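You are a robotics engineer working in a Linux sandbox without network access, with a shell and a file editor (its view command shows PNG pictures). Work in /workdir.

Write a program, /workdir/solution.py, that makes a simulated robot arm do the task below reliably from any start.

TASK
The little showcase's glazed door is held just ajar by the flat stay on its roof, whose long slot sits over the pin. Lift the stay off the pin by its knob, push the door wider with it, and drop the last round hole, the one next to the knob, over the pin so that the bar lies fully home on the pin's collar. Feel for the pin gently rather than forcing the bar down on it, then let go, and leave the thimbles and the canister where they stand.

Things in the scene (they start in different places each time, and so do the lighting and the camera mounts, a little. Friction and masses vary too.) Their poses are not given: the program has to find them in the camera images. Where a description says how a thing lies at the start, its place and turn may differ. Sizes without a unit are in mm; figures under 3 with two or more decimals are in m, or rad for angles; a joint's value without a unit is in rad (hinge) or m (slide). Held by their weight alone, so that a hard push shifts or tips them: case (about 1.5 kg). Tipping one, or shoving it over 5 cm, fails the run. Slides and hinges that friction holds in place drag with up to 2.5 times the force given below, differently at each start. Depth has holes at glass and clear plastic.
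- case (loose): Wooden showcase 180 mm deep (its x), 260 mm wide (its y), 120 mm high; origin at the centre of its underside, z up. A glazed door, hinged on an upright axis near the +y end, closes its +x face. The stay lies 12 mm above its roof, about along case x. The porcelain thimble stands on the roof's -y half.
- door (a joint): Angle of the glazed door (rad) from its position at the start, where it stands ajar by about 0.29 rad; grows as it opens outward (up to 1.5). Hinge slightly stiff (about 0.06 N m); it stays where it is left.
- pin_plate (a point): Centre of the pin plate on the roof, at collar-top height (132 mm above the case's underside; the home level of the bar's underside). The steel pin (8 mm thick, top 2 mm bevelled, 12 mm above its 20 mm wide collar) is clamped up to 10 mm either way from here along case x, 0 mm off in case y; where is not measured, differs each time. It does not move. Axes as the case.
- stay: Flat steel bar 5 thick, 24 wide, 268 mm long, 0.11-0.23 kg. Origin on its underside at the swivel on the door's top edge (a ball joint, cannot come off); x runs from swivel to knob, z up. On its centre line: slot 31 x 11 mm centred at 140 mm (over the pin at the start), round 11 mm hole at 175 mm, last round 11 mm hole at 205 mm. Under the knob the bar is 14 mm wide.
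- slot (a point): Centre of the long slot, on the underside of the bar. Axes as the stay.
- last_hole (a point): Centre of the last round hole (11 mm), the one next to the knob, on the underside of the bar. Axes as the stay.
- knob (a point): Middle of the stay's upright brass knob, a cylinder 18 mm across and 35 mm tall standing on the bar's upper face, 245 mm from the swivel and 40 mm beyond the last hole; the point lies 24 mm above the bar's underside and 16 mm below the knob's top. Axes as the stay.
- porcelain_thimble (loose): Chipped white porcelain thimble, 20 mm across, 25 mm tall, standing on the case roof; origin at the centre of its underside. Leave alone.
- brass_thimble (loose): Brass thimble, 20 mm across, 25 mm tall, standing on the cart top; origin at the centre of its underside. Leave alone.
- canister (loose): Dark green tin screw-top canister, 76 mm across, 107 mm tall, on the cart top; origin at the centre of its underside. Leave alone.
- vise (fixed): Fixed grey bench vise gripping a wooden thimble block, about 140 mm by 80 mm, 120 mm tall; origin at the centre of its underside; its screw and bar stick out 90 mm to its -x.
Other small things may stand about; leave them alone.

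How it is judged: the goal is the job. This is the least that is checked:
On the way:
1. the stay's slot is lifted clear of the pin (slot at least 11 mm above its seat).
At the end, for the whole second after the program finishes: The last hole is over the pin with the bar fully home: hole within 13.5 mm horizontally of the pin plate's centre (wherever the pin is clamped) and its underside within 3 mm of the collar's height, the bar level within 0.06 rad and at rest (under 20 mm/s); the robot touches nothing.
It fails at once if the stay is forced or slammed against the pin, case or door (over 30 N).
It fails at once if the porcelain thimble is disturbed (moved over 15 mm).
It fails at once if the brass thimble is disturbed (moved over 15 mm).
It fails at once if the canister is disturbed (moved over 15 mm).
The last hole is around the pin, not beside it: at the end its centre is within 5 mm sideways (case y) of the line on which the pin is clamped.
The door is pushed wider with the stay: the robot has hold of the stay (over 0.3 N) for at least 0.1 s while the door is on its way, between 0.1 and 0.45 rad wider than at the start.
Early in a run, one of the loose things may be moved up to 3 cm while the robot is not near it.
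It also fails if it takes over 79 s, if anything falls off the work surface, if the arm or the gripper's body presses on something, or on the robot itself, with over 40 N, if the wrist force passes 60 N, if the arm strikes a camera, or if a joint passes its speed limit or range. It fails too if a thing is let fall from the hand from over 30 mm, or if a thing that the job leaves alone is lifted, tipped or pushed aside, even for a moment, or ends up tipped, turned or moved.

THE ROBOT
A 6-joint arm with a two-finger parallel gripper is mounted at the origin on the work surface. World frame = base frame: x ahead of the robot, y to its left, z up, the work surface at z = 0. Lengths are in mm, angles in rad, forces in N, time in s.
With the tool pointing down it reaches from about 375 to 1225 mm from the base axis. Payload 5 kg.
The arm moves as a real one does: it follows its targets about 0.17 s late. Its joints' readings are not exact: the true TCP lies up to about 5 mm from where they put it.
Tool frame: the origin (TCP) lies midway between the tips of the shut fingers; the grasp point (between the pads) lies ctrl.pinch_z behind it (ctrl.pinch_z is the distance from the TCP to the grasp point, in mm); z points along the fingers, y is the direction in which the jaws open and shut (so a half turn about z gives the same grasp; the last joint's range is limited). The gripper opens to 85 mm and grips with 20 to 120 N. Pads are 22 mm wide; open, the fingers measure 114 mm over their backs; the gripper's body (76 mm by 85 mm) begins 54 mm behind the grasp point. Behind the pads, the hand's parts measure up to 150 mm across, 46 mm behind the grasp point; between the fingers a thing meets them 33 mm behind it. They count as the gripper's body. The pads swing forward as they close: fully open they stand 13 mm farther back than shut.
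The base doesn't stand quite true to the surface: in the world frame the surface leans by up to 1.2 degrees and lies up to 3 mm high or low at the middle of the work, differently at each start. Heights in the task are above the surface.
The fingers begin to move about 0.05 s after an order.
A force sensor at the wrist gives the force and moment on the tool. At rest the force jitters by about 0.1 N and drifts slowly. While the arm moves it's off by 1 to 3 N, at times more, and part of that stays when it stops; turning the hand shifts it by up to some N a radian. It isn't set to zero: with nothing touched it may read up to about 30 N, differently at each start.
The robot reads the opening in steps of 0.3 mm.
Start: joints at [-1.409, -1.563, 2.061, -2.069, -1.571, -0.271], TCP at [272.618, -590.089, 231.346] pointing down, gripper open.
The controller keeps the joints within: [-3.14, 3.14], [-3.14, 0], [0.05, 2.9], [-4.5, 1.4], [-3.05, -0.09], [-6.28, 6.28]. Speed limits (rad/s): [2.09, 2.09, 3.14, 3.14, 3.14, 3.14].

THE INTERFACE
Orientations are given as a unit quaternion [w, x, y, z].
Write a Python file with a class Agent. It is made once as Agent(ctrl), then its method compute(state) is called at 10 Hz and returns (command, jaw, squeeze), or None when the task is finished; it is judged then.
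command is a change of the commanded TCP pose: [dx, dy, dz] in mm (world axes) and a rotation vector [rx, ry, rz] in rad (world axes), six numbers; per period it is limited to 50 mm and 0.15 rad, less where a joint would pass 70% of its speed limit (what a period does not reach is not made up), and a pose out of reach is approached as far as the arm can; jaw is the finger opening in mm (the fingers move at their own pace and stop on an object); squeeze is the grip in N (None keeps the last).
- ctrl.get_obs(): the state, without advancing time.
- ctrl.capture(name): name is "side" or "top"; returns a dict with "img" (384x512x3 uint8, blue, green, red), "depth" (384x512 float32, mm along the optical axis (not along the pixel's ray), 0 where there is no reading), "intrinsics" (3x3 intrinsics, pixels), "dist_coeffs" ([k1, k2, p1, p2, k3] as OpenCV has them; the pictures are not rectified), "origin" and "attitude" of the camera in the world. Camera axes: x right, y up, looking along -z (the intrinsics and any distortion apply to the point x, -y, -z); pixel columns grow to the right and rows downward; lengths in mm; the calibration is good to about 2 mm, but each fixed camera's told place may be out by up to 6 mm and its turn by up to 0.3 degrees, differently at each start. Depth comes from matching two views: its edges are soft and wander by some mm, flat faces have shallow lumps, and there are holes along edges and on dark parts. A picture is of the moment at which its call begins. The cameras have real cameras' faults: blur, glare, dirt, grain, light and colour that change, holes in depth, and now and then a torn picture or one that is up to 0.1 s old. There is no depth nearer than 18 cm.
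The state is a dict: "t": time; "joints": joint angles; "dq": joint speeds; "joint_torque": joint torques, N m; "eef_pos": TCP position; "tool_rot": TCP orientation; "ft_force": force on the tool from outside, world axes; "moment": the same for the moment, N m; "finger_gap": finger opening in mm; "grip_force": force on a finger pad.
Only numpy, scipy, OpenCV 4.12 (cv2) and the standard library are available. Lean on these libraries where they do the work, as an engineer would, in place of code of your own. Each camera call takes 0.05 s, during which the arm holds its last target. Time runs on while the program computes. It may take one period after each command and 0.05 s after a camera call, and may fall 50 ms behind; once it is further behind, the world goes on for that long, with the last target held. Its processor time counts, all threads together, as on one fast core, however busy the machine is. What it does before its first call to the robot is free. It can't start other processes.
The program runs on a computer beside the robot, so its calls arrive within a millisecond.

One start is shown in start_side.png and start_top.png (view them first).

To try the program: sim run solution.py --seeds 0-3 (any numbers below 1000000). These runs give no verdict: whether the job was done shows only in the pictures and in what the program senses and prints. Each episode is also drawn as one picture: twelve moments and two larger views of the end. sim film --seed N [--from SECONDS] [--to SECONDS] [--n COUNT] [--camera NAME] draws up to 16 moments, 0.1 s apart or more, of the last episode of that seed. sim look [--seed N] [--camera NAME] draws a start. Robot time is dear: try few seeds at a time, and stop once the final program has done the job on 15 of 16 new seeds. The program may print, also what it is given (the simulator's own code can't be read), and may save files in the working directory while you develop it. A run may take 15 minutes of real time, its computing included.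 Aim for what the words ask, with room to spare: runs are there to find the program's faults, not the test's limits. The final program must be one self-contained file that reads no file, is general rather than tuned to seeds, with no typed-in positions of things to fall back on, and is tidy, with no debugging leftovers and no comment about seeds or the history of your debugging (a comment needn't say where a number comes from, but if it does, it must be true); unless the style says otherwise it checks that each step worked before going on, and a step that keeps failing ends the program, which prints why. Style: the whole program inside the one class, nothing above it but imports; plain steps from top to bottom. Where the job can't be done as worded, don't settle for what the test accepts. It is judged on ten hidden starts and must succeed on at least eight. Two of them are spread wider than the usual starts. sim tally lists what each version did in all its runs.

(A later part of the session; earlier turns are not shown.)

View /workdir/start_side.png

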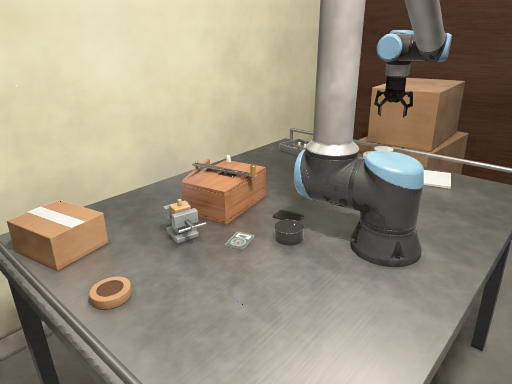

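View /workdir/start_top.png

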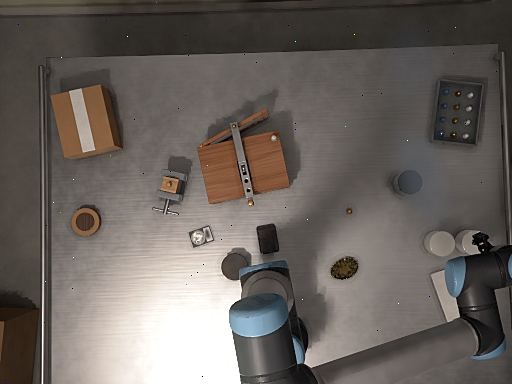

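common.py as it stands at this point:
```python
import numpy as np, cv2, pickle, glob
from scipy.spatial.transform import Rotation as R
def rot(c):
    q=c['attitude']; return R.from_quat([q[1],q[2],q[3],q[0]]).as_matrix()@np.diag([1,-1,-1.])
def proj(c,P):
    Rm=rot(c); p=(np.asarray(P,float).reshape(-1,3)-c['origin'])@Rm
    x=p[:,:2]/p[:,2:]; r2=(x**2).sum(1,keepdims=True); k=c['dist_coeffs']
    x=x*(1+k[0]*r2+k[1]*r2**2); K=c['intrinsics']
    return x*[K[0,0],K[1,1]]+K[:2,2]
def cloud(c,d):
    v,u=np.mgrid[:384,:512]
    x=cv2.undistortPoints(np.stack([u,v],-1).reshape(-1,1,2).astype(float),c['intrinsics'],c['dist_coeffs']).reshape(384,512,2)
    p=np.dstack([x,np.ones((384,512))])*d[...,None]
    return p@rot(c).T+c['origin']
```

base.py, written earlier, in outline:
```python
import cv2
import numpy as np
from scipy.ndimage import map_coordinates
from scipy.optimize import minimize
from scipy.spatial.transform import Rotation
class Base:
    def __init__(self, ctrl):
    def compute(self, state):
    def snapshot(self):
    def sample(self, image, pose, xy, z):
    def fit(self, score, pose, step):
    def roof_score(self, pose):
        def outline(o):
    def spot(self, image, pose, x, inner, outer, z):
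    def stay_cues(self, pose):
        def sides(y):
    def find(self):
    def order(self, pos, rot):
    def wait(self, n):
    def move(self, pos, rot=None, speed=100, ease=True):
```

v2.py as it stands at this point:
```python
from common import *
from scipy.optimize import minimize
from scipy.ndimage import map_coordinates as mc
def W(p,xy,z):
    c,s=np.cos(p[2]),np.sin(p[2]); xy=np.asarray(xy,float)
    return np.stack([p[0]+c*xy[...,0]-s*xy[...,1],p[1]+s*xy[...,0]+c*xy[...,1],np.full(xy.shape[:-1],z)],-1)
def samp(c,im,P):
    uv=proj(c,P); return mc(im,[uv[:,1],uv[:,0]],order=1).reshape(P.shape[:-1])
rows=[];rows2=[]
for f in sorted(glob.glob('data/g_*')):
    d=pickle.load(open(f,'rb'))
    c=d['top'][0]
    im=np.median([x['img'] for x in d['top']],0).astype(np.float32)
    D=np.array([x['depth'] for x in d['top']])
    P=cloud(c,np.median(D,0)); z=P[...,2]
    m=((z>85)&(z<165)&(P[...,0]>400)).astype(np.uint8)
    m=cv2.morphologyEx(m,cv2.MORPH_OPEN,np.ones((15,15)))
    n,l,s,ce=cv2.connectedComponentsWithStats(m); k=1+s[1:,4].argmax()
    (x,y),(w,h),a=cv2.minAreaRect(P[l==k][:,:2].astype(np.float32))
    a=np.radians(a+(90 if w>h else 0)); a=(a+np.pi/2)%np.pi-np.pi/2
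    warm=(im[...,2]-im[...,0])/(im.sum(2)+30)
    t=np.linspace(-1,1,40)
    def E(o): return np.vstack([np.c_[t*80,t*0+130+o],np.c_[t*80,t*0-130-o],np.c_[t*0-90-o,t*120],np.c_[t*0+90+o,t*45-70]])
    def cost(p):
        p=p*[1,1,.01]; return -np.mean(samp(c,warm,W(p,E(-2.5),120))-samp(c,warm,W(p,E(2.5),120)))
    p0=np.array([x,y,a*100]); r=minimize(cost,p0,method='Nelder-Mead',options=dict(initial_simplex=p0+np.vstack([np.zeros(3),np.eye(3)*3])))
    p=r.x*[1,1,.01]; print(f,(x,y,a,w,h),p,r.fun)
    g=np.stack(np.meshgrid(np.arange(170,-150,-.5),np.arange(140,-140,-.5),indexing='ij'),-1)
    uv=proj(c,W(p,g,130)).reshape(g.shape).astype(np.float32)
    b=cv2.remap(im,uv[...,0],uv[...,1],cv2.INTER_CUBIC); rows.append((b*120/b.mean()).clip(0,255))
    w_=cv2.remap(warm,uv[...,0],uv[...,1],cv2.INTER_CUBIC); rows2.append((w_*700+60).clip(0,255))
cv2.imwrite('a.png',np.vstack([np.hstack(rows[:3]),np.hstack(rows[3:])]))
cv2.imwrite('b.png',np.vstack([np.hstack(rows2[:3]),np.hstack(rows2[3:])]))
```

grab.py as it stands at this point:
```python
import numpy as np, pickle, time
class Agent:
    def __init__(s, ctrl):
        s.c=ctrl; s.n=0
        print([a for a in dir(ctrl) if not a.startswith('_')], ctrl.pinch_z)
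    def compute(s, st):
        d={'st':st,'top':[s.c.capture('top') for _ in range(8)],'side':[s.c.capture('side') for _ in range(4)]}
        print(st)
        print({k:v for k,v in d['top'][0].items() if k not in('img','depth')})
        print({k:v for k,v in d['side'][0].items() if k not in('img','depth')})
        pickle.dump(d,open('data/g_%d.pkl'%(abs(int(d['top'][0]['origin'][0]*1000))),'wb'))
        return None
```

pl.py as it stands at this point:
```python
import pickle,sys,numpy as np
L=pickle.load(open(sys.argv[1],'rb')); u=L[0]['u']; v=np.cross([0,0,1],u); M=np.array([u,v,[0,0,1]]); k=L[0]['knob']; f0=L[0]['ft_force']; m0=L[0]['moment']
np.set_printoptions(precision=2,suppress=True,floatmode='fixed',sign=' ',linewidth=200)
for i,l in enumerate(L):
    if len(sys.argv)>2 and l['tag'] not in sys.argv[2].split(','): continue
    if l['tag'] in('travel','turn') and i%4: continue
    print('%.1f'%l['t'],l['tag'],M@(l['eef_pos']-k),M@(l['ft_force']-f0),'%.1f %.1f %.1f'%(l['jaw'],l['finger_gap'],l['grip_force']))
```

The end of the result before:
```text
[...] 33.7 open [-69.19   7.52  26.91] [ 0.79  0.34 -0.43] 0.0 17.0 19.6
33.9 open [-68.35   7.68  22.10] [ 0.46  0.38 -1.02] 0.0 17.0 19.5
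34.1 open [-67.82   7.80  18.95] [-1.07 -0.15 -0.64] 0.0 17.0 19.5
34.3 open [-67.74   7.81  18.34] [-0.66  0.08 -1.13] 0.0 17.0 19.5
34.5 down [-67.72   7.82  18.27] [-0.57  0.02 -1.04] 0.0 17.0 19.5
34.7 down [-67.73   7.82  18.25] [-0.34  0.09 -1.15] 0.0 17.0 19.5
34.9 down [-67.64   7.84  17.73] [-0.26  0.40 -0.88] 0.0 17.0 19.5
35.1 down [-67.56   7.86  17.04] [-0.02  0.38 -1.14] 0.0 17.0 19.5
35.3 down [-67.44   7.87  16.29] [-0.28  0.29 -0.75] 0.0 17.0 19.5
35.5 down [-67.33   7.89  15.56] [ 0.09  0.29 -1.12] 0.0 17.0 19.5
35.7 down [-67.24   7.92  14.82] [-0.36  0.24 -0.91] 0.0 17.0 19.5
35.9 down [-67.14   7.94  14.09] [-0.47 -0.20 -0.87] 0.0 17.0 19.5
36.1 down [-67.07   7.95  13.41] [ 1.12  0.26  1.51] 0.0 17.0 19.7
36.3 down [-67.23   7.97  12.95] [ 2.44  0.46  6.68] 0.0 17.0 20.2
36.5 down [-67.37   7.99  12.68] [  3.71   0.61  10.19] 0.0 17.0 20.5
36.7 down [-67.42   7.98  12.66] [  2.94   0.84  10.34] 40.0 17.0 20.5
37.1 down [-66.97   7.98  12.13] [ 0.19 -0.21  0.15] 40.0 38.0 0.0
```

```bash
cd /workdir; cat > v5.py <<'E'
from common import *
from base import *
from scipy.ndimage import gaussian_filter1d
Base.job=lambda s:0
class C:
    def __init__(s,top): s.top=top;s.i=0
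    def get_obs(s): return dict(eef_pos=np.zeros(3),tool_rot=[1,0,0,0])
    def capture(s,n): s.i+=1; return s.top[s.i%len(s.top)]
def mk(top):
    a=Base(C(top)); a.snapshot(); return a
def pinfit(a,s):
    xs=np.arange(118,162.01,.5)
    prof=np.mean([a.sample(a.grey,s,np.c_[xs,xs*0+y],134) for y in(-1.5,0,1.5)],0)
    out=[]
    for pw in (1,.5):
      res=[]
      ps=np.arange(127,153,.25)
      for p in ps:
        ins=abs(xs-140)<15.5
        box=lambda h:np.clip((h-abs(xs-p))/.5+.5,0,1)*ins
        A=gaussian_filter1d(np.c_[xs*0+1,~ins,box(10),box(4)].astype(float),3,axis=0)
        from scipy.optimize import nnls
        res.append(nnls(A,(prof+5)**pw)[1])
      out.append(ps[np.argmin(res)])
    return out, xs[14:-14][gaussian_filter1d(prof,3)[14:-14].argmax()]
for f in ('421634','392367'):
    case,stay,S=pickle.load(open('data/snap_%s.pkl'%f,'rb'))
    for n,t,pos,top,side in S:
        a=mk(top)
        if n=='start': print(pinfit(a,stay))
        if n in('start','grip','end'):
            ang=np.arange(36)*np.pi/18; ring=np.c_[np.cos(ang),np.sin(ang)]
            P=cloud(top[0],a.depth)
            blue=(a.warm<np.median(a.warm)-.06).astype(np.uint8)
            k,l,st,ce=cv2.connectedComponentsWithStats(cv2.morphologyEx(blue,cv2.MORPH_OPEN,np.ones((5,5))))
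            for i in range(1,k):
                c=np.median(P[l==i],0)
                if np.linalg.norm(c[:2]-pos[:2])<40: print(n,'depth',c-pos,st[i,4])
            for h in(320,340):
              best=[]
              for r in (40,42,44,46,48):
                sc=lambda p:np.mean(a.sample(a.warm,np.r_[p[:2],0],(r+3)*ring,pos[2]+h)-a.sample(a.warm,np.r_[p[:2],0],(r-3)*ring,pos[2]+h))
                p,s=a.fit(sc,np.r_[pos[:2],0],5); best.append((round(s,3),r,(pos[:2]-p[:2]).round(1)))
              print(n,h,max(best,key=lambda b:b[0]))
        if n=='end':
            fs=lambda p:np.subtract(*a.spot(a.grey,np.r_[p[:2],0],0,8,12,132))
            u=np.array([np.cos(stay[2]),np.sin(stay[2])])
            p,s=a.fit(fs,np.r_[stay[:2]+(134 if f[0]=='4' else 140)*u,0],2)
            c2,_=a.fit(a.roof_score,case,2); print('case moved',c2-case)
            d=p[:2]-(c2-case)[:2]-stay[:2]; print('pin',d@u,np.cross(u,d))
for f in sorted(glob.glob('data/g_*')):
    a=mk(pickle.load(open(f,'rb'))['top']); print(f,pinfit(a,a.find()[2]))
E
python3 v5.py 2>&1 | grep -v -i -e deprec -e 'np.cross'
```

```text
([np.float64(138.5), np.float64(138.75)], np.float64(137.5))
start 320 (np.float64(0.058), 48, array([ 6.6, -9.3]))
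start 340 (np.float64(0.058), 48, array([  4.2, -16.2]))
grip depth [-10.05947317  15.30829374 336.34480455] 1036
grip 320 (np.float64(0.177), 48, array([  8.1, -11.2]))
grip 340 (np.float64(0.178), 48, array([  8.9, -11.3]))
end depth [ -1.18571598  30.50170766 337.99946748] 1279
end 320 (np.float64(0.109), 46, array([ -6.3, -19.8]))
end 340 (np.float64(0.119), 46, array([ -6.3, -22.8]))
case moved [6.87736921e+00 1.90119463e+00 6.06411028e-03]
pin 138.74506817054265 -0.8251456740256629
([np.float64(144.75), np.float64(145.0)], np.float64(144.0))
start depth [ 12.58467472  28.98354592 355.43630611] 748
start 320 (np.float64(0.081), 48, array([-4.3,  3.3]))
start 340 (np.float64(0.084), 48, array([-6. , -3.2]))
grip depth [  2.34863008  -2.14702952 351.85471446] 1070
grip 320 (np.float64(0.183), 48, array([-5.5, -0.3]))
grip 340 (np.float64(0.181), 48, array([-5.1,  1.6]))
end depth [  9.00403042  18.7581704  353.73096054] 1288
end 320 (np.float64(0.129), 46, array([-21.2,   0.2]))
end 340 (np.float64(0.131), 46, array([-19.9,  -2.9]))
case moved [ 3.51864113 -1.28712909  0.01175038]
pin 144.35837480570925 -0.6358345016617193
data/g_372259.pkl ([np.float64(135.75), np.float64(135.75)], np.float64(133.5))
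data/g_392367.pkl ([np.float64(144.75), np.float64(145.0)], np.float64(144.0))
data/g_398780.pkl ([np.float64(149.0), np.float64(148.75)], np.float64(149.5))
data/g_406283.pkl ([np.float64(140.25), np.float64(140.25)], np.float64(139.0))
data/g_412988.pkl ([np.float64(135.25), np.float64(135.25)], np.float64(134.0))
data/g_421634.pkl ([np.float64(138.5), np.float64(138.75)], np.float64(137.5))
```

```bash
cd /workdir; cat > v6.py <<'E'
exec(open('v5.py').read().split("for f in ('421634'")[0])
from scipy.optimize import least_squares
rows=[]
for f in ('421634','392367'):
    case,stay,S=pickle.load(open('data/snap_%s.pkl'%f,'rb'))
    for n,t,pos,top,side in S:
        if n not in('start','grip','down','end'): continue
        a=mk(top)
        ang=np.arange(48)*np.pi/24; ring=np.c_[np.cos(ang),np.sin(ang)]; rs=np.arange(20,70,.5)
        for h in (310,330):
            pose=np.r_[pos[:2],0]
            for it in range(2):
                pr=a.sample(a.warm,pose,(ring[:,None]*rs[:,None]).reshape(-1,2),pos[2]+h).reshape(48,-1)
                mid=np.median(pr[:,:10]); 
                e=rs[(pr>mid+.05).argmax(1)]
                pts=ring*e[:,None]
                r=least_squares(lambda c:np.hypot(*(pts-c[:2]).T)-c[2],[0,0,45],loss='cauchy')
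                pose[:2]+=r.x[:2]
            print(f,n,h,(pos[:2]-pose[:2]).round(1),r.x[2].round(1),np.median(abs(r.fun)).round(2),mid.round(2),pos.round(0))
        g=np.stack(np.meshgrid(np.arange(80,-80,-.5),np.arange(80,-80,-.5),indexing='ij'),-1).reshape(-1,2)
        rows.append((a.sample(a.warm,pose,g,pos[2]+h).reshape(320,320)*600+128).clip(0,255))
cv2.imwrite('a.png',np.vstack([np.hstack(rows[:4]),np.hstack(rows[4:])]).astype(np.uint8))
E
python3 v6.py
```

View /workdir/a.png

```text
421634 start 310 [0. 0.] 20.0 0.0 0.0 [ 273. -590.  231.]
421634 start 330 [0. 0.] 20.0 0.0 0.0 [ 273. -590.  231.]
421634 grip 310 [  8.2 -10.6] 47.1 0.75 -0.14 [495. -60. 149.]
421634 grip 330 [  9.  -10.8] 46.5 0.6 -0.14 [495. -60. 149.]
421634 down 310 [ -7.1 -17.4] 46.4 0.39 -0.14 [562. -49. 161.]
421634 down 330 [ -5.2 -17.5] 45.8 0.63 -0.14 [562. -49. 161.]
421634 end 310 [ -7.4 -17.8] 47.3 0.39 -0.14 [ 440. -250.  300.]
421634 end 330 [ -7.  -20.8] 46.7 0.43 -0.14 [ 440. -250.  300.]
392367 start 310 [-3.6  7. ] 47.4 1.97 -0.1 [ 273. -590.  231.]
392367 start 330 [ -5.8 -11.5] 36.9 7.23 -0.1 [ 273. -590.  231.]
392367 grip 310 [-5.1 -1.3] 46.9 0.54 -0.1 [417.  86. 149.]
392367 grip 330 [-4.8  0.2] 46.3 0.57 -0.1 [417.  86. 149.]
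392367 down 310 [-22.2  -0.7] 45.6 0.33 -0.1 [481.  62. 161.]
392367 down 330 [-20.7   0.7] 45.1 0.36 -0.1 [481.  62. 161.]
392367 end 310 [-20.8   1.2] 46.4 0.31 -0.11 [ 440. -250.  300.]
392367 end 330 [-19.9  -1.7] 45.7 0.33 -0.11 [ 440. -250.  300.]
```

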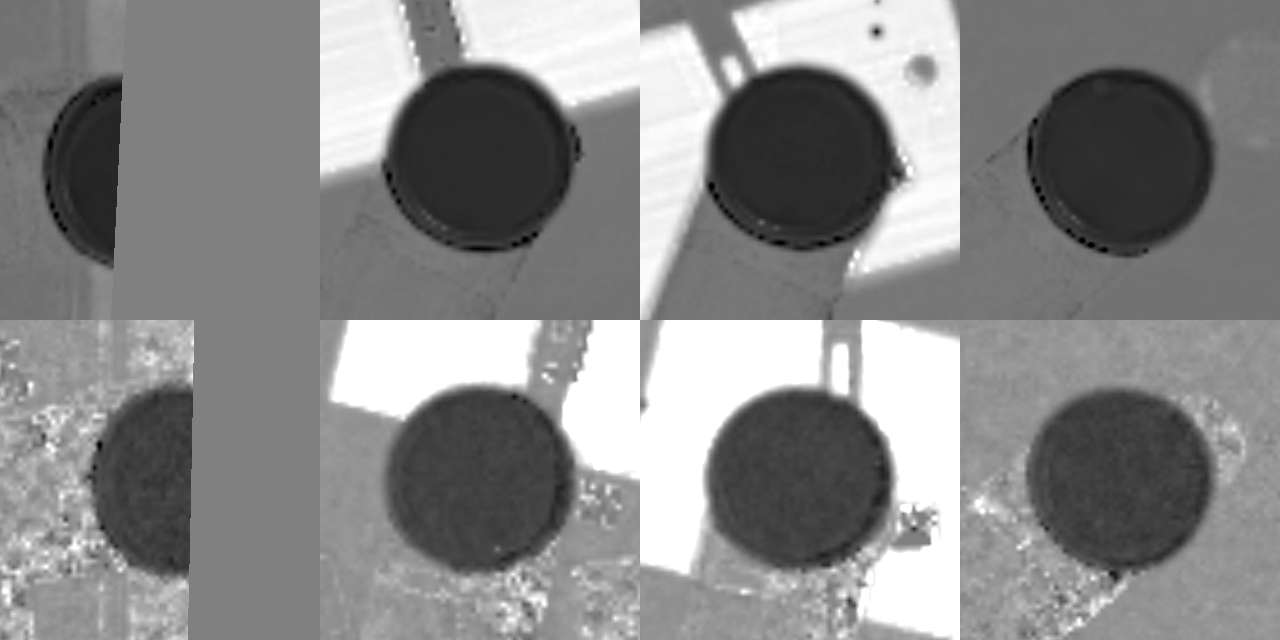

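```bash
cd /workdir; cat > solution.py <<'E'
import cv2
import numpy as np
from scipy.ndimage import gaussian_filter1d, map_coordinates
from scipy.optimize import brentq, minimize, nnls
from scipy.spatial.transform import Rotation


class Agent:
    """Moves the showcase's stay from its slot to its last hole. Units: mm, rad, N, s.

    A flat pose is (x, y, yaw) as the top camera sees it. Steps that move the arm are
    generators that yield one command per period; a step that fails raises RuntimeError.
    """

    UP = np.array([0.0, 0.0, 1.0])
    ROOF_Z, HOME_Z = 120.0, 132.0               # roof; underside of the seated bar
    HINGE = (95.0, 115.0)                       # in the case's frame, measured in pictures
    SLOT, MID_HOLE, LAST_HOLE, KNOB = 140.0, 175.0, 205.0, 245.0    # along the stay
    KNOB_RADIUS = 9.0
    CAP_HEIGHT, CAP_RADIUS = 320.0, 46.5        # blue wrist cap above the TCP, measured in pictures
    GRIP_Z, HOVER_Z, TRAVEL_Z = 149.0, 205.0, 290.0     # TCP heights
    CARRY_LIFT, PROBE_LIFT = 32.0, 17.5         # knob above home; the bar meets the pin's top at 14.3
    SQUEEZE = 20.0
    TOUCH = 2.5                                 # upward force that ends a descent
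    LAST_PROBE_TIME = 62.0

    def __init__(self, ctrl):
        self.ctrl = ctrl
        self.state = ctrl.get_obs()
        self.pos = np.array(self.state["eef_pos"], float)
        self.rot = Rotation.from_quat(self.state["tool_rot"], scalar_first=True)
        self.jaw = 60.0
        self.steps = self.job()

    def compute(self, state):
        self.state = state
        try:
            return next(self.steps, None)
        except RuntimeError as why:
            print(f"Stopped at {state['t']:.1f} s: {why}")
            return None

    def job(self):
        yield from self.find_stay()
        yield from self.hover_over_knob()
        yield from self.centre_on_knob()
        yield from self.grip_knob()
        yield from self.lift_off_pin()
        yield from self.push_door()
        yield from self.feel_for_pin()
        yield from self.let_go()
        yield from self.check_result()

    # ---------------------------------------------------------------- the steps

    def find_stay(self):
        """Locate the case, the stay and the pin in the slot, with the arm out of the way."""
        for _ in range(4):
            self.look()
            found = [self.fit_case_and_stay(guess) for guess in self.case_guesses()]
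            score, case, stay = max(found, key=lambda f: f[0], default=(0.0, None, None))
            if score > 0.3:
                break
            yield from self.wait(5)
        else:
            raise RuntimeError("the case and its stay are not to be seen")
        self.case, self.case_contrast = self.fit(self.front_score, case)
        self.stay = stay
        self.along = np.array([np.cos(stay[2]), np.sin(stay[2]), 0.0])
        self.across = np.cross(self.UP, self.along)
        self.swivel = self.place(stay, (0, 0))
        self.swivel_seen, _ = self.fit(self.swivel_score, stay)
        self.hinge = self.place(case, self.HINGE)
        self.pin_station = self.pin_in_slot(stay)
        self.pin = self.place(stay, (self.pin_station, 0))
        self.knob = self.place(stay, (self.KNOB, 0), self.GRIP_Z)
        self.upright = Rotation.from_euler("xz", [np.pi, (stay[2] + np.pi / 2) % np.pi - np.pi / 2])

    def hover_over_knob(self):
        """Come above the knob, make sure the case has stayed put, and tie the camera to the arm."""
        for _ in range(3):
            yield from self.stand_aside()
            yield from self.find_stay()
            yield from self.travel(np.r_[self.knob[:2], self.HOVER_Z], self.upright)
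            self.look()
            case, contrast = self.fit(self.front_score, self.case)
            if contrast > 0.6 * self.case_contrast and np.linalg.norm(self.pin_shift(case)) < 2.0:
                self.arm_offset = self.find_arm_offset()
                return
        raise RuntimeError("the case does not stay where it was seen")

    def centre_on_knob(self):
        """Nudge the knob to each side until the slot meets the pin; midway, the bar points at the pin."""
        centre = self.knob + self.arm_offset
        for _ in range(2):
            limits = []
            for side in (self.across, -self.across):
                self.jaw = 56.0
                yield from self.move(np.r_[(centre + 7 * side)[:2], self.pos[2]], speed=30)
                yield from self.move(centre + 7 * side, speed=35, limit=8)
                limits.append((yield from self.nudge_knob(side)))
            centre = np.mean(limits, axis=0)
            play = (limits[0] - limits[1]) @ self.across
            if -1 < play < 11:
                self.jaw = 44.0
                self.arm_offset = centre - self.knob
                yield from self.move(centre, speed=25)
                return
        raise RuntimeError("the fingers do not find the knob")

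    def nudge_knob(self, side):
        """Close slowly until one finger, pushing towards side, is resisted. Returns the knob's place."""
        rest = yield from self.wait(6)
        while self.jaw > 16 and (rest - self.state["ft_force"]) @ side < 1.0:
            self.jaw -= 1.0
            yield self.command(self.pos, self.rot)
        return self.pos - (self.state["finger_gap"] / 2 - self.KNOB_RADIUS) * side

    def grip_knob(self):
        self.jaw = 30.0
        yield from self.wait(3)
        while self.jaw > 12:
            self.jaw -= 1.5
            yield self.command(self.pos, self.rot)
        self.jaw = 0.0
        yield from self.wait(3)
        self.check_hold("gripping it")

    def lift_off_pin(self):
        yield from self.move(*self.hand_pose(self.pin_station, self.CARRY_LIFT), speed=18, limit=10)
        yield from self.wait(3)
        self.check_hold("lifting it")

    def push_door(self):
        """Slide the raised stay over the pin until the last hole is above it; trim the aim by eye."""
        rest = self.state["ft_force"]
        for share in self.ramp(35):
            station = self.pin_station + share * (self.LAST_HOLE - self.pin_station)
            yield self.command(*self.hand_pose(station, self.CARRY_LIFT))
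            self.check_force(rest, 8)
        yield from self.move(*self.hand_pose(self.LAST_HOLE, self.PROBE_LIFT), speed=15, limit=8)
        yield from self.wait(4)
        self.check_hold("pushing the door")

        self.look()
        swivel, turn = self.stay_pose(self.LAST_HOLE)
        along = turn.apply(self.along)
        expected = self.swivel_seen + np.r_[(swivel - self.swivel)[:2], 0]
        seen, swivel_contrast = self.fit(self.swivel_score, expected)
        lag = (seen - expected)[:2] @ along[:2]
        if swivel_contrast > 0.04 and abs(lag) < 6:
            self.arm_offset = self.arm_offset - lag * along
        case, contrast = self.fit(self.front_score, self.case)
        if contrast > 0.6 * self.case_contrast and np.linalg.norm(self.pin_shift(case)) > 1.0:
            self.pin = self.pin + self.pin_shift(case)

    def feel_for_pin(self):
        """Lower the bar softly. If it stops on the pin's top, raise it and try a little way off."""
        spots = [(a, b) for a in 2.4 * np.arange(-4, 5) for b in (0.0, -2.2, 2.2)]
        spots.sort(key=lambda spot: np.hypot(spot[0], 2 * spot[1]))
        for further, aside in spots:
            if self.state["t"] > self.LAST_PROBE_TIME:
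                break
            station, lift = self.LAST_HOLE + further, self.PROBE_LIFT
            yield from self.move(*self.hand_pose(station, lift, aside), speed=10)
            rest = yield from self.wait(5)
            while lift > -4 and (self.state["ft_force"] - rest)[2] < self.TOUCH:
                lift -= 0.45 if 3.5 < lift < 10 else 0.25
                yield self.command(*self.hand_pose(station, lift, aside))
            if lift <= -4:
                raise RuntimeError("the bar met neither the pin nor its collar")
            if lift < 2.5:
                yield from self.move(*self.hand_pose(station, lift + 0.6, aside), speed=5)
                self.check_hold("seating it")
                return
            yield from self.move(*self.hand_pose(station, self.PROBE_LIFT, aside), speed=12)
        raise RuntimeError("the last hole does not find the pin")

    def let_go(self):
        yield from self.wait(2)
        for self.jaw in (17.0, 18.0, 19.0, 21.0, 25.0, 32.0, 44.0):
            yield self.command(self.pos, self.rot)
        yield from self.wait(3)
        if self.state["finger_gap"] < 35:
            raise RuntimeError("the fingers did not open")
        yield from self.move(self.pos + 70 * self.UP, speed=50)

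    def check_result(self):
        yield from self.stand_aside()
        self.look()
        swivel, turn = self.stay_pose(self.LAST_HOLE)
        expected = np.r_[swivel[:2], self.stay[2] + turn.as_rotvec()[2]]
        stay, score = self.fit(self.stay_score, expected)
        miss = np.linalg.norm(self.place(stay, (self.LAST_HOLE, 0)) - self.pin)
        if score < 0.15 or miss > 5:
            raise RuntimeError("the bar felt home, but the camera does not see its last hole on the pin")
        print(f"Done at {self.state['t']:.1f} s: the bar is home, last hole seen {miss:.1f} mm from the pin.")

    # ---------------------------------------------------------------- the linkage

    def stay_pose(self, station, lift=0.0, aside=0.0):
        """The swivel's place and the stay's turn since the start, with the given station of the
        bar above the pin (or aside of it) and the knob lifted by the given height."""
        pin = self.pin + aside * self.across

        def swivel(door):
            return self.hinge + Rotation.from_rotvec(door * self.UP).apply(self.swivel - self.hinge)

        door = brentq(lambda angle: np.linalg.norm(pin - swivel(angle)) - station, -0.4, 1.3)
        line = pin - swivel(door)
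        yaw = np.arctan2(line @ self.across, line @ self.along)
        turn = Rotation.from_rotvec(yaw * self.UP) * Rotation.from_rotvec(-lift / self.KNOB * self.across)
        return swivel(door), turn

    def hand_pose(self, station, lift, aside=0.0):
        """The tool pose that holds the stay so, without twisting the knob in the fingers."""
        swivel, turn = self.stay_pose(station, lift, aside)
        return swivel + turn.apply(self.knob - self.swivel) + self.arm_offset, turn * self.upright

    def pin_shift(self, case):
        """How far the pin has moved if the case now has this pose."""
        local = Rotation.from_rotvec(-self.case[2] * self.UP).apply(self.pin - self.place(self.case, (0, 0)))
        return self.place(case, local[:2]) - self.pin

    def place(self, pose, xy, z=HOME_Z):
        """World position of a point, or of rows of points, given in a flat pose's frame."""
        c, s = np.cos(pose[2]), np.sin(pose[2])
        return np.asarray(xy, float) @ [[c, s, 0], [-s, c, 0]] + [pose[0], pose[1], z]

    # ---------------------------------------------------------------- seeing

    def look(self):
        """Median of several top pictures. Warmth, red less blue, sets wood and brass off from steel."""
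        shots = [self.ctrl.capture("top") for _ in range(5)]
        self.cam = shots[0]
        self.cam_axes = Rotation.from_quat(self.cam["attitude"], scalar_first=True).as_matrix() * [1, -1, -1]
        img = np.median([shot["img"] for shot in shots], axis=0)
        self.depth = np.median([shot["depth"] for shot in shots], axis=0)
        self.grey = img.mean(axis=2)
        self.warmth = (img[..., 2] - img[..., 0]) / (img.sum(axis=2) + 30)

    def case_guesses(self):
        """Rough poses, both ways round, of everything in the depth picture that is shaped like the roof."""
        v, u = np.mgrid[:self.depth.shape[0]:2, :self.depth.shape[1]:2]
        pixels = np.dstack([u, v]).reshape(-1, 1, 2).astype(float)
        rays = cv2.undistortPoints(pixels, self.cam["intrinsics"], self.cam["dist_coeffs"]).reshape(*u.shape, 2)
        points = (np.dstack([rays, np.ones(u.shape)]) * self.depth[v, u, None]) @ self.cam_axes.T + self.cam["origin"]
        high = (np.abs(points[..., 2] - self.HOME_Z) < 45).astype(np.uint8)
        high = cv2.morphologyEx(high, cv2.MORPH_CLOSE, np.ones((2, 2), np.uint8), anchor=(0, 0))
        high = cv2.morphologyEx(high, cv2.MORPH_OPEN, cv2.getStructuringElement(cv2.MORPH_ELLIPSE, (11, 11)))
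        count, labels = cv2.connectedComponents(high)
        guesses = []
        for label in range(1, count):
            centre, size, angle = cv2.minAreaRect(points[labels == label][:, :2].astype(np.float32))
            if abs(min(size) - 180) < 45 and abs(max(size) - 260) < 55:
                yaw = np.radians(angle + (90 if size[0] > size[1] else 0))
                guesses += [np.r_[centre, yaw], np.r_[centre, yaw + np.pi]]
        return guesses

    def fit_case_and_stay(self, guess):
        case = max((guess + [dx, dy, turn] for dx in (-8, 0, 8) for dy in (-8, 0, 8)
                    for turn in (-0.1, -0.05, 0, 0.05, 0.1)), key=self.roof_score)
        case, _ = self.fit(self.roof_score, case)
        stay = max((np.r_[self.place(case, (x, 0))[:2], case[2] + np.pi] for x in range(112, 150, 2)),
                   key=self.stay_score)
        stay, score = self.fit(self.stay_score, stay)
        return score, case, stay

    def pin_in_slot(self, stay):
        """The pin's distance from the swivel: match bright pin, dim collar and dark plate along the slot."""
        x = self.SLOT + np.arange(-22, 22.1, 0.5)
        seen = np.mean([self.sample(self.grey, stay, np.c_[x, np.full_like(x, y)], self.HOME_Z + 2)
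                        for y in (-1.5, 0, 1.5)], axis=0)
        slot = np.abs(x - self.SLOT) < 15.5

        def misfit(pin):
            parts = np.c_[np.ones_like(x), ~slot, slot & (np.abs(x - pin) < 10), slot & (np.abs(x - pin) < 4)]
            return nnls(gaussian_filter1d(parts, 3, axis=0), np.sqrt(seen + 5))[1]

        return min(self.SLOT + np.arange(-11.5, 11.6, 0.25), key=misfit)

    def find_arm_offset(self):
        """Where the arm's readings put the tool, less where the camera sees its blue cap."""
        def rim(pose):
            inside, outside = self.rings(self.warmth, pose, 0, self.CAP_RADIUS - 3, self.CAP_RADIUS + 3,
                                         self.pos[2] + self.CAP_HEIGHT)
            return np.mean(np.tanh((outside - inside) / 0.06))

        shifts = range(-21, 22, 3)
        cap = max((np.r_[self.pos[:2] + (dx, dy), 0] for dx in shifts for dy in shifts), key=rim)
        cap, contrast = self.fit(rim, cap)
        if contrast < 0.25:
            print("The wrist cap is not to be seen; relying on the camera's calibration.")
            return np.zeros(3)
        return np.r_[self.pos[:2] - cap[:2], 0]

    def roof_score(self, pose):
        return self.edge_score(pose, [((-80, 130), (80, 130)), ((80, -130), (-80, -130)),
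                                      ((-90, -120), (-90, 120)), ((90, -25), (90, -120))])

    def front_score(self, pose):
        """As roof_score, from the edges that neither the arm nor the door hides."""
        return self.edge_score(pose, [((10, 130), (82, 130)), ((82, -130), (-20, -130)), ((90, -25), (90, -122))])

    def edge_score(self, pose, edges):
        """How much warmer the picture is just inside than just outside of the roof's edges (run clockwise)."""
        inside, outside = [], []
        for start, end in np.array(edges, float):
            line = np.linspace(start, end, 24)
            out = 3 * (end - start)[::-1] * [-1, 1] / np.linalg.norm(end - start)
            inside.append(line - out)
            outside.append(line + out)
        values = self.sample(self.warmth, pose, np.vstack(inside + outside), self.ROOF_Z).reshape(2, -1)
        return np.mean(values[0] - values[1])

    def stay_score(self, pose):
        """Steel between wood on either side, brass at the swivel and the knob, two dark holes."""
        x = np.r_[np.linspace(45, 110, 12), np.linspace(185, 215, 6)]
        lines = np.vstack([np.c_[x, np.full_like(x, y)] for y in (14, -14, 10, -10)])
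        wood, steel = self.sample(self.warmth, pose, lines, self.HOME_Z + 3).reshape(2, -1).mean(axis=1)
        knob, around = self.rings(self.warmth, pose, self.KNOB, 7, 12, self.HOME_Z + 36).mean(axis=1)
        score = 2 * (wood - steel) + knob - around + self.swivel_score(pose)
        for station in (self.MID_HOLE, self.LAST_HOLE):
            hole, rim = self.rings(self.grey, pose, station, 3, 8, self.HOME_Z + 4).mean(axis=1)
            score += 0.15 * (rim - hole) / (rim + hole + 1)
        return score

    def swivel_score(self, pose):
        brass, steel = self.rings(self.warmth, pose, 0, 3.5, 8, self.HOME_Z + 10).mean(axis=1)
        return brass - steel

    def rings(self, image, pose, x, inner, outer, z):
        """Two rows of samples, on an inner and an outer circle about the point (x, 0) of a pose."""
        angles = np.arange(24) * np.pi / 12
        ring = np.c_[np.cos(angles), np.sin(angles)]
        return self.sample(image, pose, np.vstack([inner * ring, outer * ring]) + [x, 0], z).reshape(2, -1)

    def sample(self, image, pose, xy, z):
        points = (self.place(pose, xy, z) - self.cam["origin"]) @ self.cam_axes
        pixels, _ = cv2.projectPoints(points, np.zeros(3), np.zeros(3), self.cam["intrinsics"], self.cam["dist_coeffs"])
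        return map_coordinates(image, pixels[:, 0].T[::-1], order=1)

    def fit(self, score, pose):
        """The best-scoring flat pose near the given one, and its score."""
        scale = np.array([1, 1, 0.01])
        options = {"initial_simplex": np.vstack([np.zeros(3), 2 * np.eye(3)]), "xatol": 0.05, "maxfev": 150}
        best = minimize(lambda step: -score(pose + step * scale), np.zeros(3), method="Nelder-Mead", options=options)
        return pose + best.x * scale, -best.fun

    # ---------------------------------------------------------------- moving and feeling

    def stand_aside(self):
        """Go to the right of the case, where the arm hides none of it."""
        bearing = np.arctan2(self.knob[1], self.knob[0]) - 0.7
        yield from self.travel(np.array([520 * np.cos(bearing), 520 * np.sin(bearing), self.TRAVEL_Z]), self.upright)

    def travel(self, pos, rot):
        """A free move that ends at rest, checked against the arm's readings."""
        for _ in range(2):
            yield from self.move(pos, rot, speed=220)
            yield from self.wait(5)
            if np.linalg.norm(self.state["eef_pos"] - pos) < 1.5:
                return
            self.pos = np.array(self.state["eef_pos"], float)
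            self.rot = Rotation.from_quat(self.state["tool_rot"], scalar_first=True)
        raise RuntimeError(f"the arm cannot reach {np.round(pos)}")

    def move(self, pos, rot=None, *, speed, limit=25):
        """A straight, smooth move at the given mean speed, abandoned if the force changes by limit."""
        start, start_rot, rest = self.pos, self.rot, self.state["ft_force"]
        turn = np.zeros(3) if rot is None else (rot * start_rot.inv()).as_rotvec()
        seconds = max(np.linalg.norm(pos - start) / speed, np.linalg.norm(turn) / 0.8, 0.1)
        for share in self.ramp(int(np.ceil(10 * seconds))):
            yield self.command(start + share * (pos - start), Rotation.from_rotvec(share * turn) * start_rot)
            self.check_force(rest, limit)

    def wait(self, periods):
        """Hold still. Returns the force felt over the last periods."""
        forces = []
        for _ in range(periods):
            yield self.command(self.pos, self.rot)
            forces.append(self.state["ft_force"])
        return np.mean(forces[-3:], axis=0)

    def ramp(self, periods):
        return (1 - np.cos(np.linspace(0, np.pi, periods + 1)[1:])) / 2

    def command(self, pos, rot):
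        step = np.r_[pos - self.pos, (rot * self.rot.inv()).as_rotvec()]
        self.pos, self.rot = pos, rot
        return step, self.jaw, self.SQUEEZE

    def check_force(self, rest, limit):
        if np.linalg.norm(self.state["ft_force"] - rest) > limit:
            raise RuntimeError("the hand met something in its way")

    def check_hold(self, doing):
        if abs(self.state["finger_gap"] - 2 * self.KNOB_RADIUS) > 3.5 or self.state["grip_force"] < 8:
            raise RuntimeError(f"the knob is not between the pads after {doing}")
E
cat > mkdev.py <<'E'
s=open('solution.py').read().replace('class Agent:','class Core:')
s=s.replace("            if contrast > 0.6 * self.case_contrast and np.linalg.norm(self.pin_shift(case)) < 2.0:","            print('hover t',self.state['t'],'c',round(contrast/self.case_contrast,2),self.pin_shift(case).round(2),'knob',self.knob.round(0),'pin',self.pin_station)\n            if contrast > 0.6 * self.case_contrast and np.linalg.norm(self.pin_shift(case)) < 2.0:")
s=s.replace("            if -1 < play","            print('play',round(play,2),'cap off',self.arm_offset.round(1),'touch corr',round((centre-self.knob-self.arm_offset)@self.across,1))\n            if -1 < play")
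s=s.replace("        if contrast < 0.25","        print('cap',round(contrast,2))\n        if contrast < 0.25")
s=s.replace("            if score > 0.3:","            print('find',round(score,2),case if case is None else case.round(2))\n            if score > 0.3:")
s=s.replace("        if contrast > 0.6 * self.case_contrast and np.linalg.norm(self.pin_shift(case)) > 1.0","        print('lag',round(lag,2),(seen-expected)[:2].round(1),round(swivel_contrast,2),'case',round(contrast/self.case_contrast,2),self.pin_shift(case).round(2))\n        if contrast > 0.6 * self.case_contrast and np.linalg.norm(self.pin_shift(case)) > 1.0")
s=s.replace("            if lift <= -4:","            print('probe',round(further,1),aside,'lift',round(lift,2),(self.state['ft_force']-rest).round(1))\n            if lift <= -4:")
s=s.replace("        if score < 0.15","        print('end score',round(score,2),'case moved',self.pin_shift(self.fit(self.front_score,self.case)[0]).round(1))\n        if score < 0.15")
s+='''

import pickle
class Agent(Core):
    def __init__(s,c):
        s.log=[]; s.snaps=[]; s.side=None
        class W:
            def get_obs(w): return c.get_obs()
            def capture(w,n):
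                r=c.capture(n); s.snaps.append(r); return r
        s.c=c
        super().__init__(W())
    def compute(s,st):
        r=super().compute(st)
        g=s.steps.gi_yieldfrom
        s.log.append(dict(st,jaw=s.jaw,tag=g.__name__ if g else '',u=getattr(s,'along',None),knob=getattr(s,'knob',0)+getattr(s,'arm_offset',0)))
        if r is None:
            k=abs(int(s.cam['origin'][0]*1000)); print('id',k)
            for l in s.log: l['u']=s.log[-1]['u']; l['knob']=s.log[-1]['knob']
            pickle.dump(s.log,open('data/log_%d.pkl'%k,'wb'))
            pickle.dump((getattr(s,'case',None),s.snaps,s.c.capture('side')),open('data/run_%d.pkl'%k,'wb'))
        return r
'''
open('dev.py','w').write(s)
E
cat > ends.py <<'E'
from common import *
import sys
def W(p,xy,z):
    c,s=np.cos(p[2]),np.sin(p[2]); xy=np.asarray(xy,float)
    return np.stack([p[0]+c*xy[...,0]-s*xy[...,1],p[1]+s*xy[...,0]+c*xy[...,1],np.full(xy.shape[:-1],z)],-1)
T=[]
for k in sys.argv[1:]:
    case,S,side=pickle.load(open('data/run_%s.pkl'%k,'rb')); r=[]
    for top in (S[5:10],S[-5:]):
        c=top[0]; im=np.median([x['img'] for x in top],0).astype(np.float32)
        g=np.stack(np.meshgrid(np.arange(220,-140,-1.),np.arange(135,-135,-1.),indexing='ij'),-1)
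        uv=proj(c,W(case,g,130)).reshape(g.shape).astype(np.float32)
        b=cv2.remap(im,uv[...,0],uv[...,1],cv2.INTER_CUBIC); r.append((b*110/b.mean()).clip(0,255).astype(np.uint8))
    u,v=proj(side,[case[0],case[1],120])[0].astype(int)
    r.append(cv2.resize(side['img'][v-45:v+45,u-45:u+45],None,fx=4,fy=4,interpolation=cv2.INTER_CUBIC))
    t=np.hstack(r); cv2.putText(t,k,(5,20),0,.6,(0,0,255),2); T.append(t)
if len(T)%2: T.append(t*0)
cv2.imwrite('a.png',np.vstack([np.hstack(T[i:i+2]) for i in range(0,len(T),2)]))
E
python3 mkdev.py; sim run dev.py --seeds 0-3 | tee out.txt; python3 ends.py $(awk '$1=="id"{print $2}' out.txt)
```

View /workdir/a.png

```text
seed 0: ran (38.17 s, 0.27 s of it while the program computed)
  peaks (forces smoothed over 0.04 s; joint_speed as a share of its limit): {'wrist_N': 7.78, 'joint_speed': 0.31}
  printed:
    find 0.74 [541.27  16.61   5.99]
    find 0.73 [541.19  16.47   5.99]
    hover t 4.9667 c 1.11 [0.99 1.19 0.  ] knob [430.  52. 149.] pin 140.0
    cap 0.84
    play 6.95 cap off [-0.8 -2.2  0. ] touch corr 2.0
    lag -0.7 [ 0.6 -0.9] 0.18 case 1.12 [-0.42  1.09  0.  ]
    probe 0.0 0.0 lift -1.3 [1.1 0.9 6.5]
    end score 0.45 case moved [-0.1  0.1  0. ]
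    Done at 36.6 s: the bar is home, last hole seen 0.5 mm from the pin.
    id 406283
seed 1: ran (4.35 s)
  peaks (forces smoothed over 0.04 s; joint_speed as a share of its limit): {'wrist_N': 0.09, 'joint_speed': 0.0}
  printed:
    find 0.0 None
    find 0.0 None
    find 0.0 None
    find 0.0 None
    Stopped at 3.0 s: the case and its stay are not to be seen
    id 421634
seed 2: ran (38.14 s, 0.34 s of it while the program computed)
  peaks (forces smoothed over 0.04 s; joint_speed as a share of its limit): {'wrist_N': 5.18, 'joint_speed': 0.31}
  printed:
    find 0.97 [534.41  58.99   6.04]
    find 0.93 [534.4   58.85   6.04]
    hover t 5.175 c 0.99 [0.07 0.18 0.  ] knob [422.  88. 149.] pin 145.25
    cap 0.98
    play 6.45 cap off [-4.1 -1.3  0. ] touch corr 0.8
    lag -1.5 [ 1.5 -0. ] 0.13 case 1.01 [-0.49  0.02  0.  ]
    probe 0.0 0.0 lift -0.8 [1.2 1.5 3.3]
    end score 0.45 case moved [-1.6 -0.2  0. ]
    Done at 36.5 s: the bar is home, last hole seen 2.4 mm from the pin.
    id 392367
seed 3: ran (4.35 s)
  peaks (forces smoothed over 0.04 s; joint_speed as a share of its limit): {'wrist_N': 0.1, 'joint_speed': 0.0}
  printed:
    find 0.0 None
    find 0.0 None
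    find 0.0 None
    find 0.0 None
    Stopped at 3.0 s: the case and its stay are not to be seen
    id 372259
seed 0 drawn, picture: /workdir/pics/film_14_0.png
seed 1 drawn, picture: /workdir/pics/film_14_1.png
seed 2 drawn, picture: /workdir/pics/film_14_2.png
seed 3 drawn, picture: /workdir/pics/film_14_3.png
4 run
Traceback (most recent call last):
  File "/workdir/ends.py", line 12, in <module>
    uv=proj(c,W(case,g,130)).reshape(g.shape).astype(np.float32)
              ~^^^^^^^^^^^^
  File "/workdir/ends.py", line 4, in W
    c,s=np.cos(p[2]),np.sin(p[2]); xy=np.asarray(xy,float)
               ~^^^
TypeError: 'NoneType' object is not subscriptable
```

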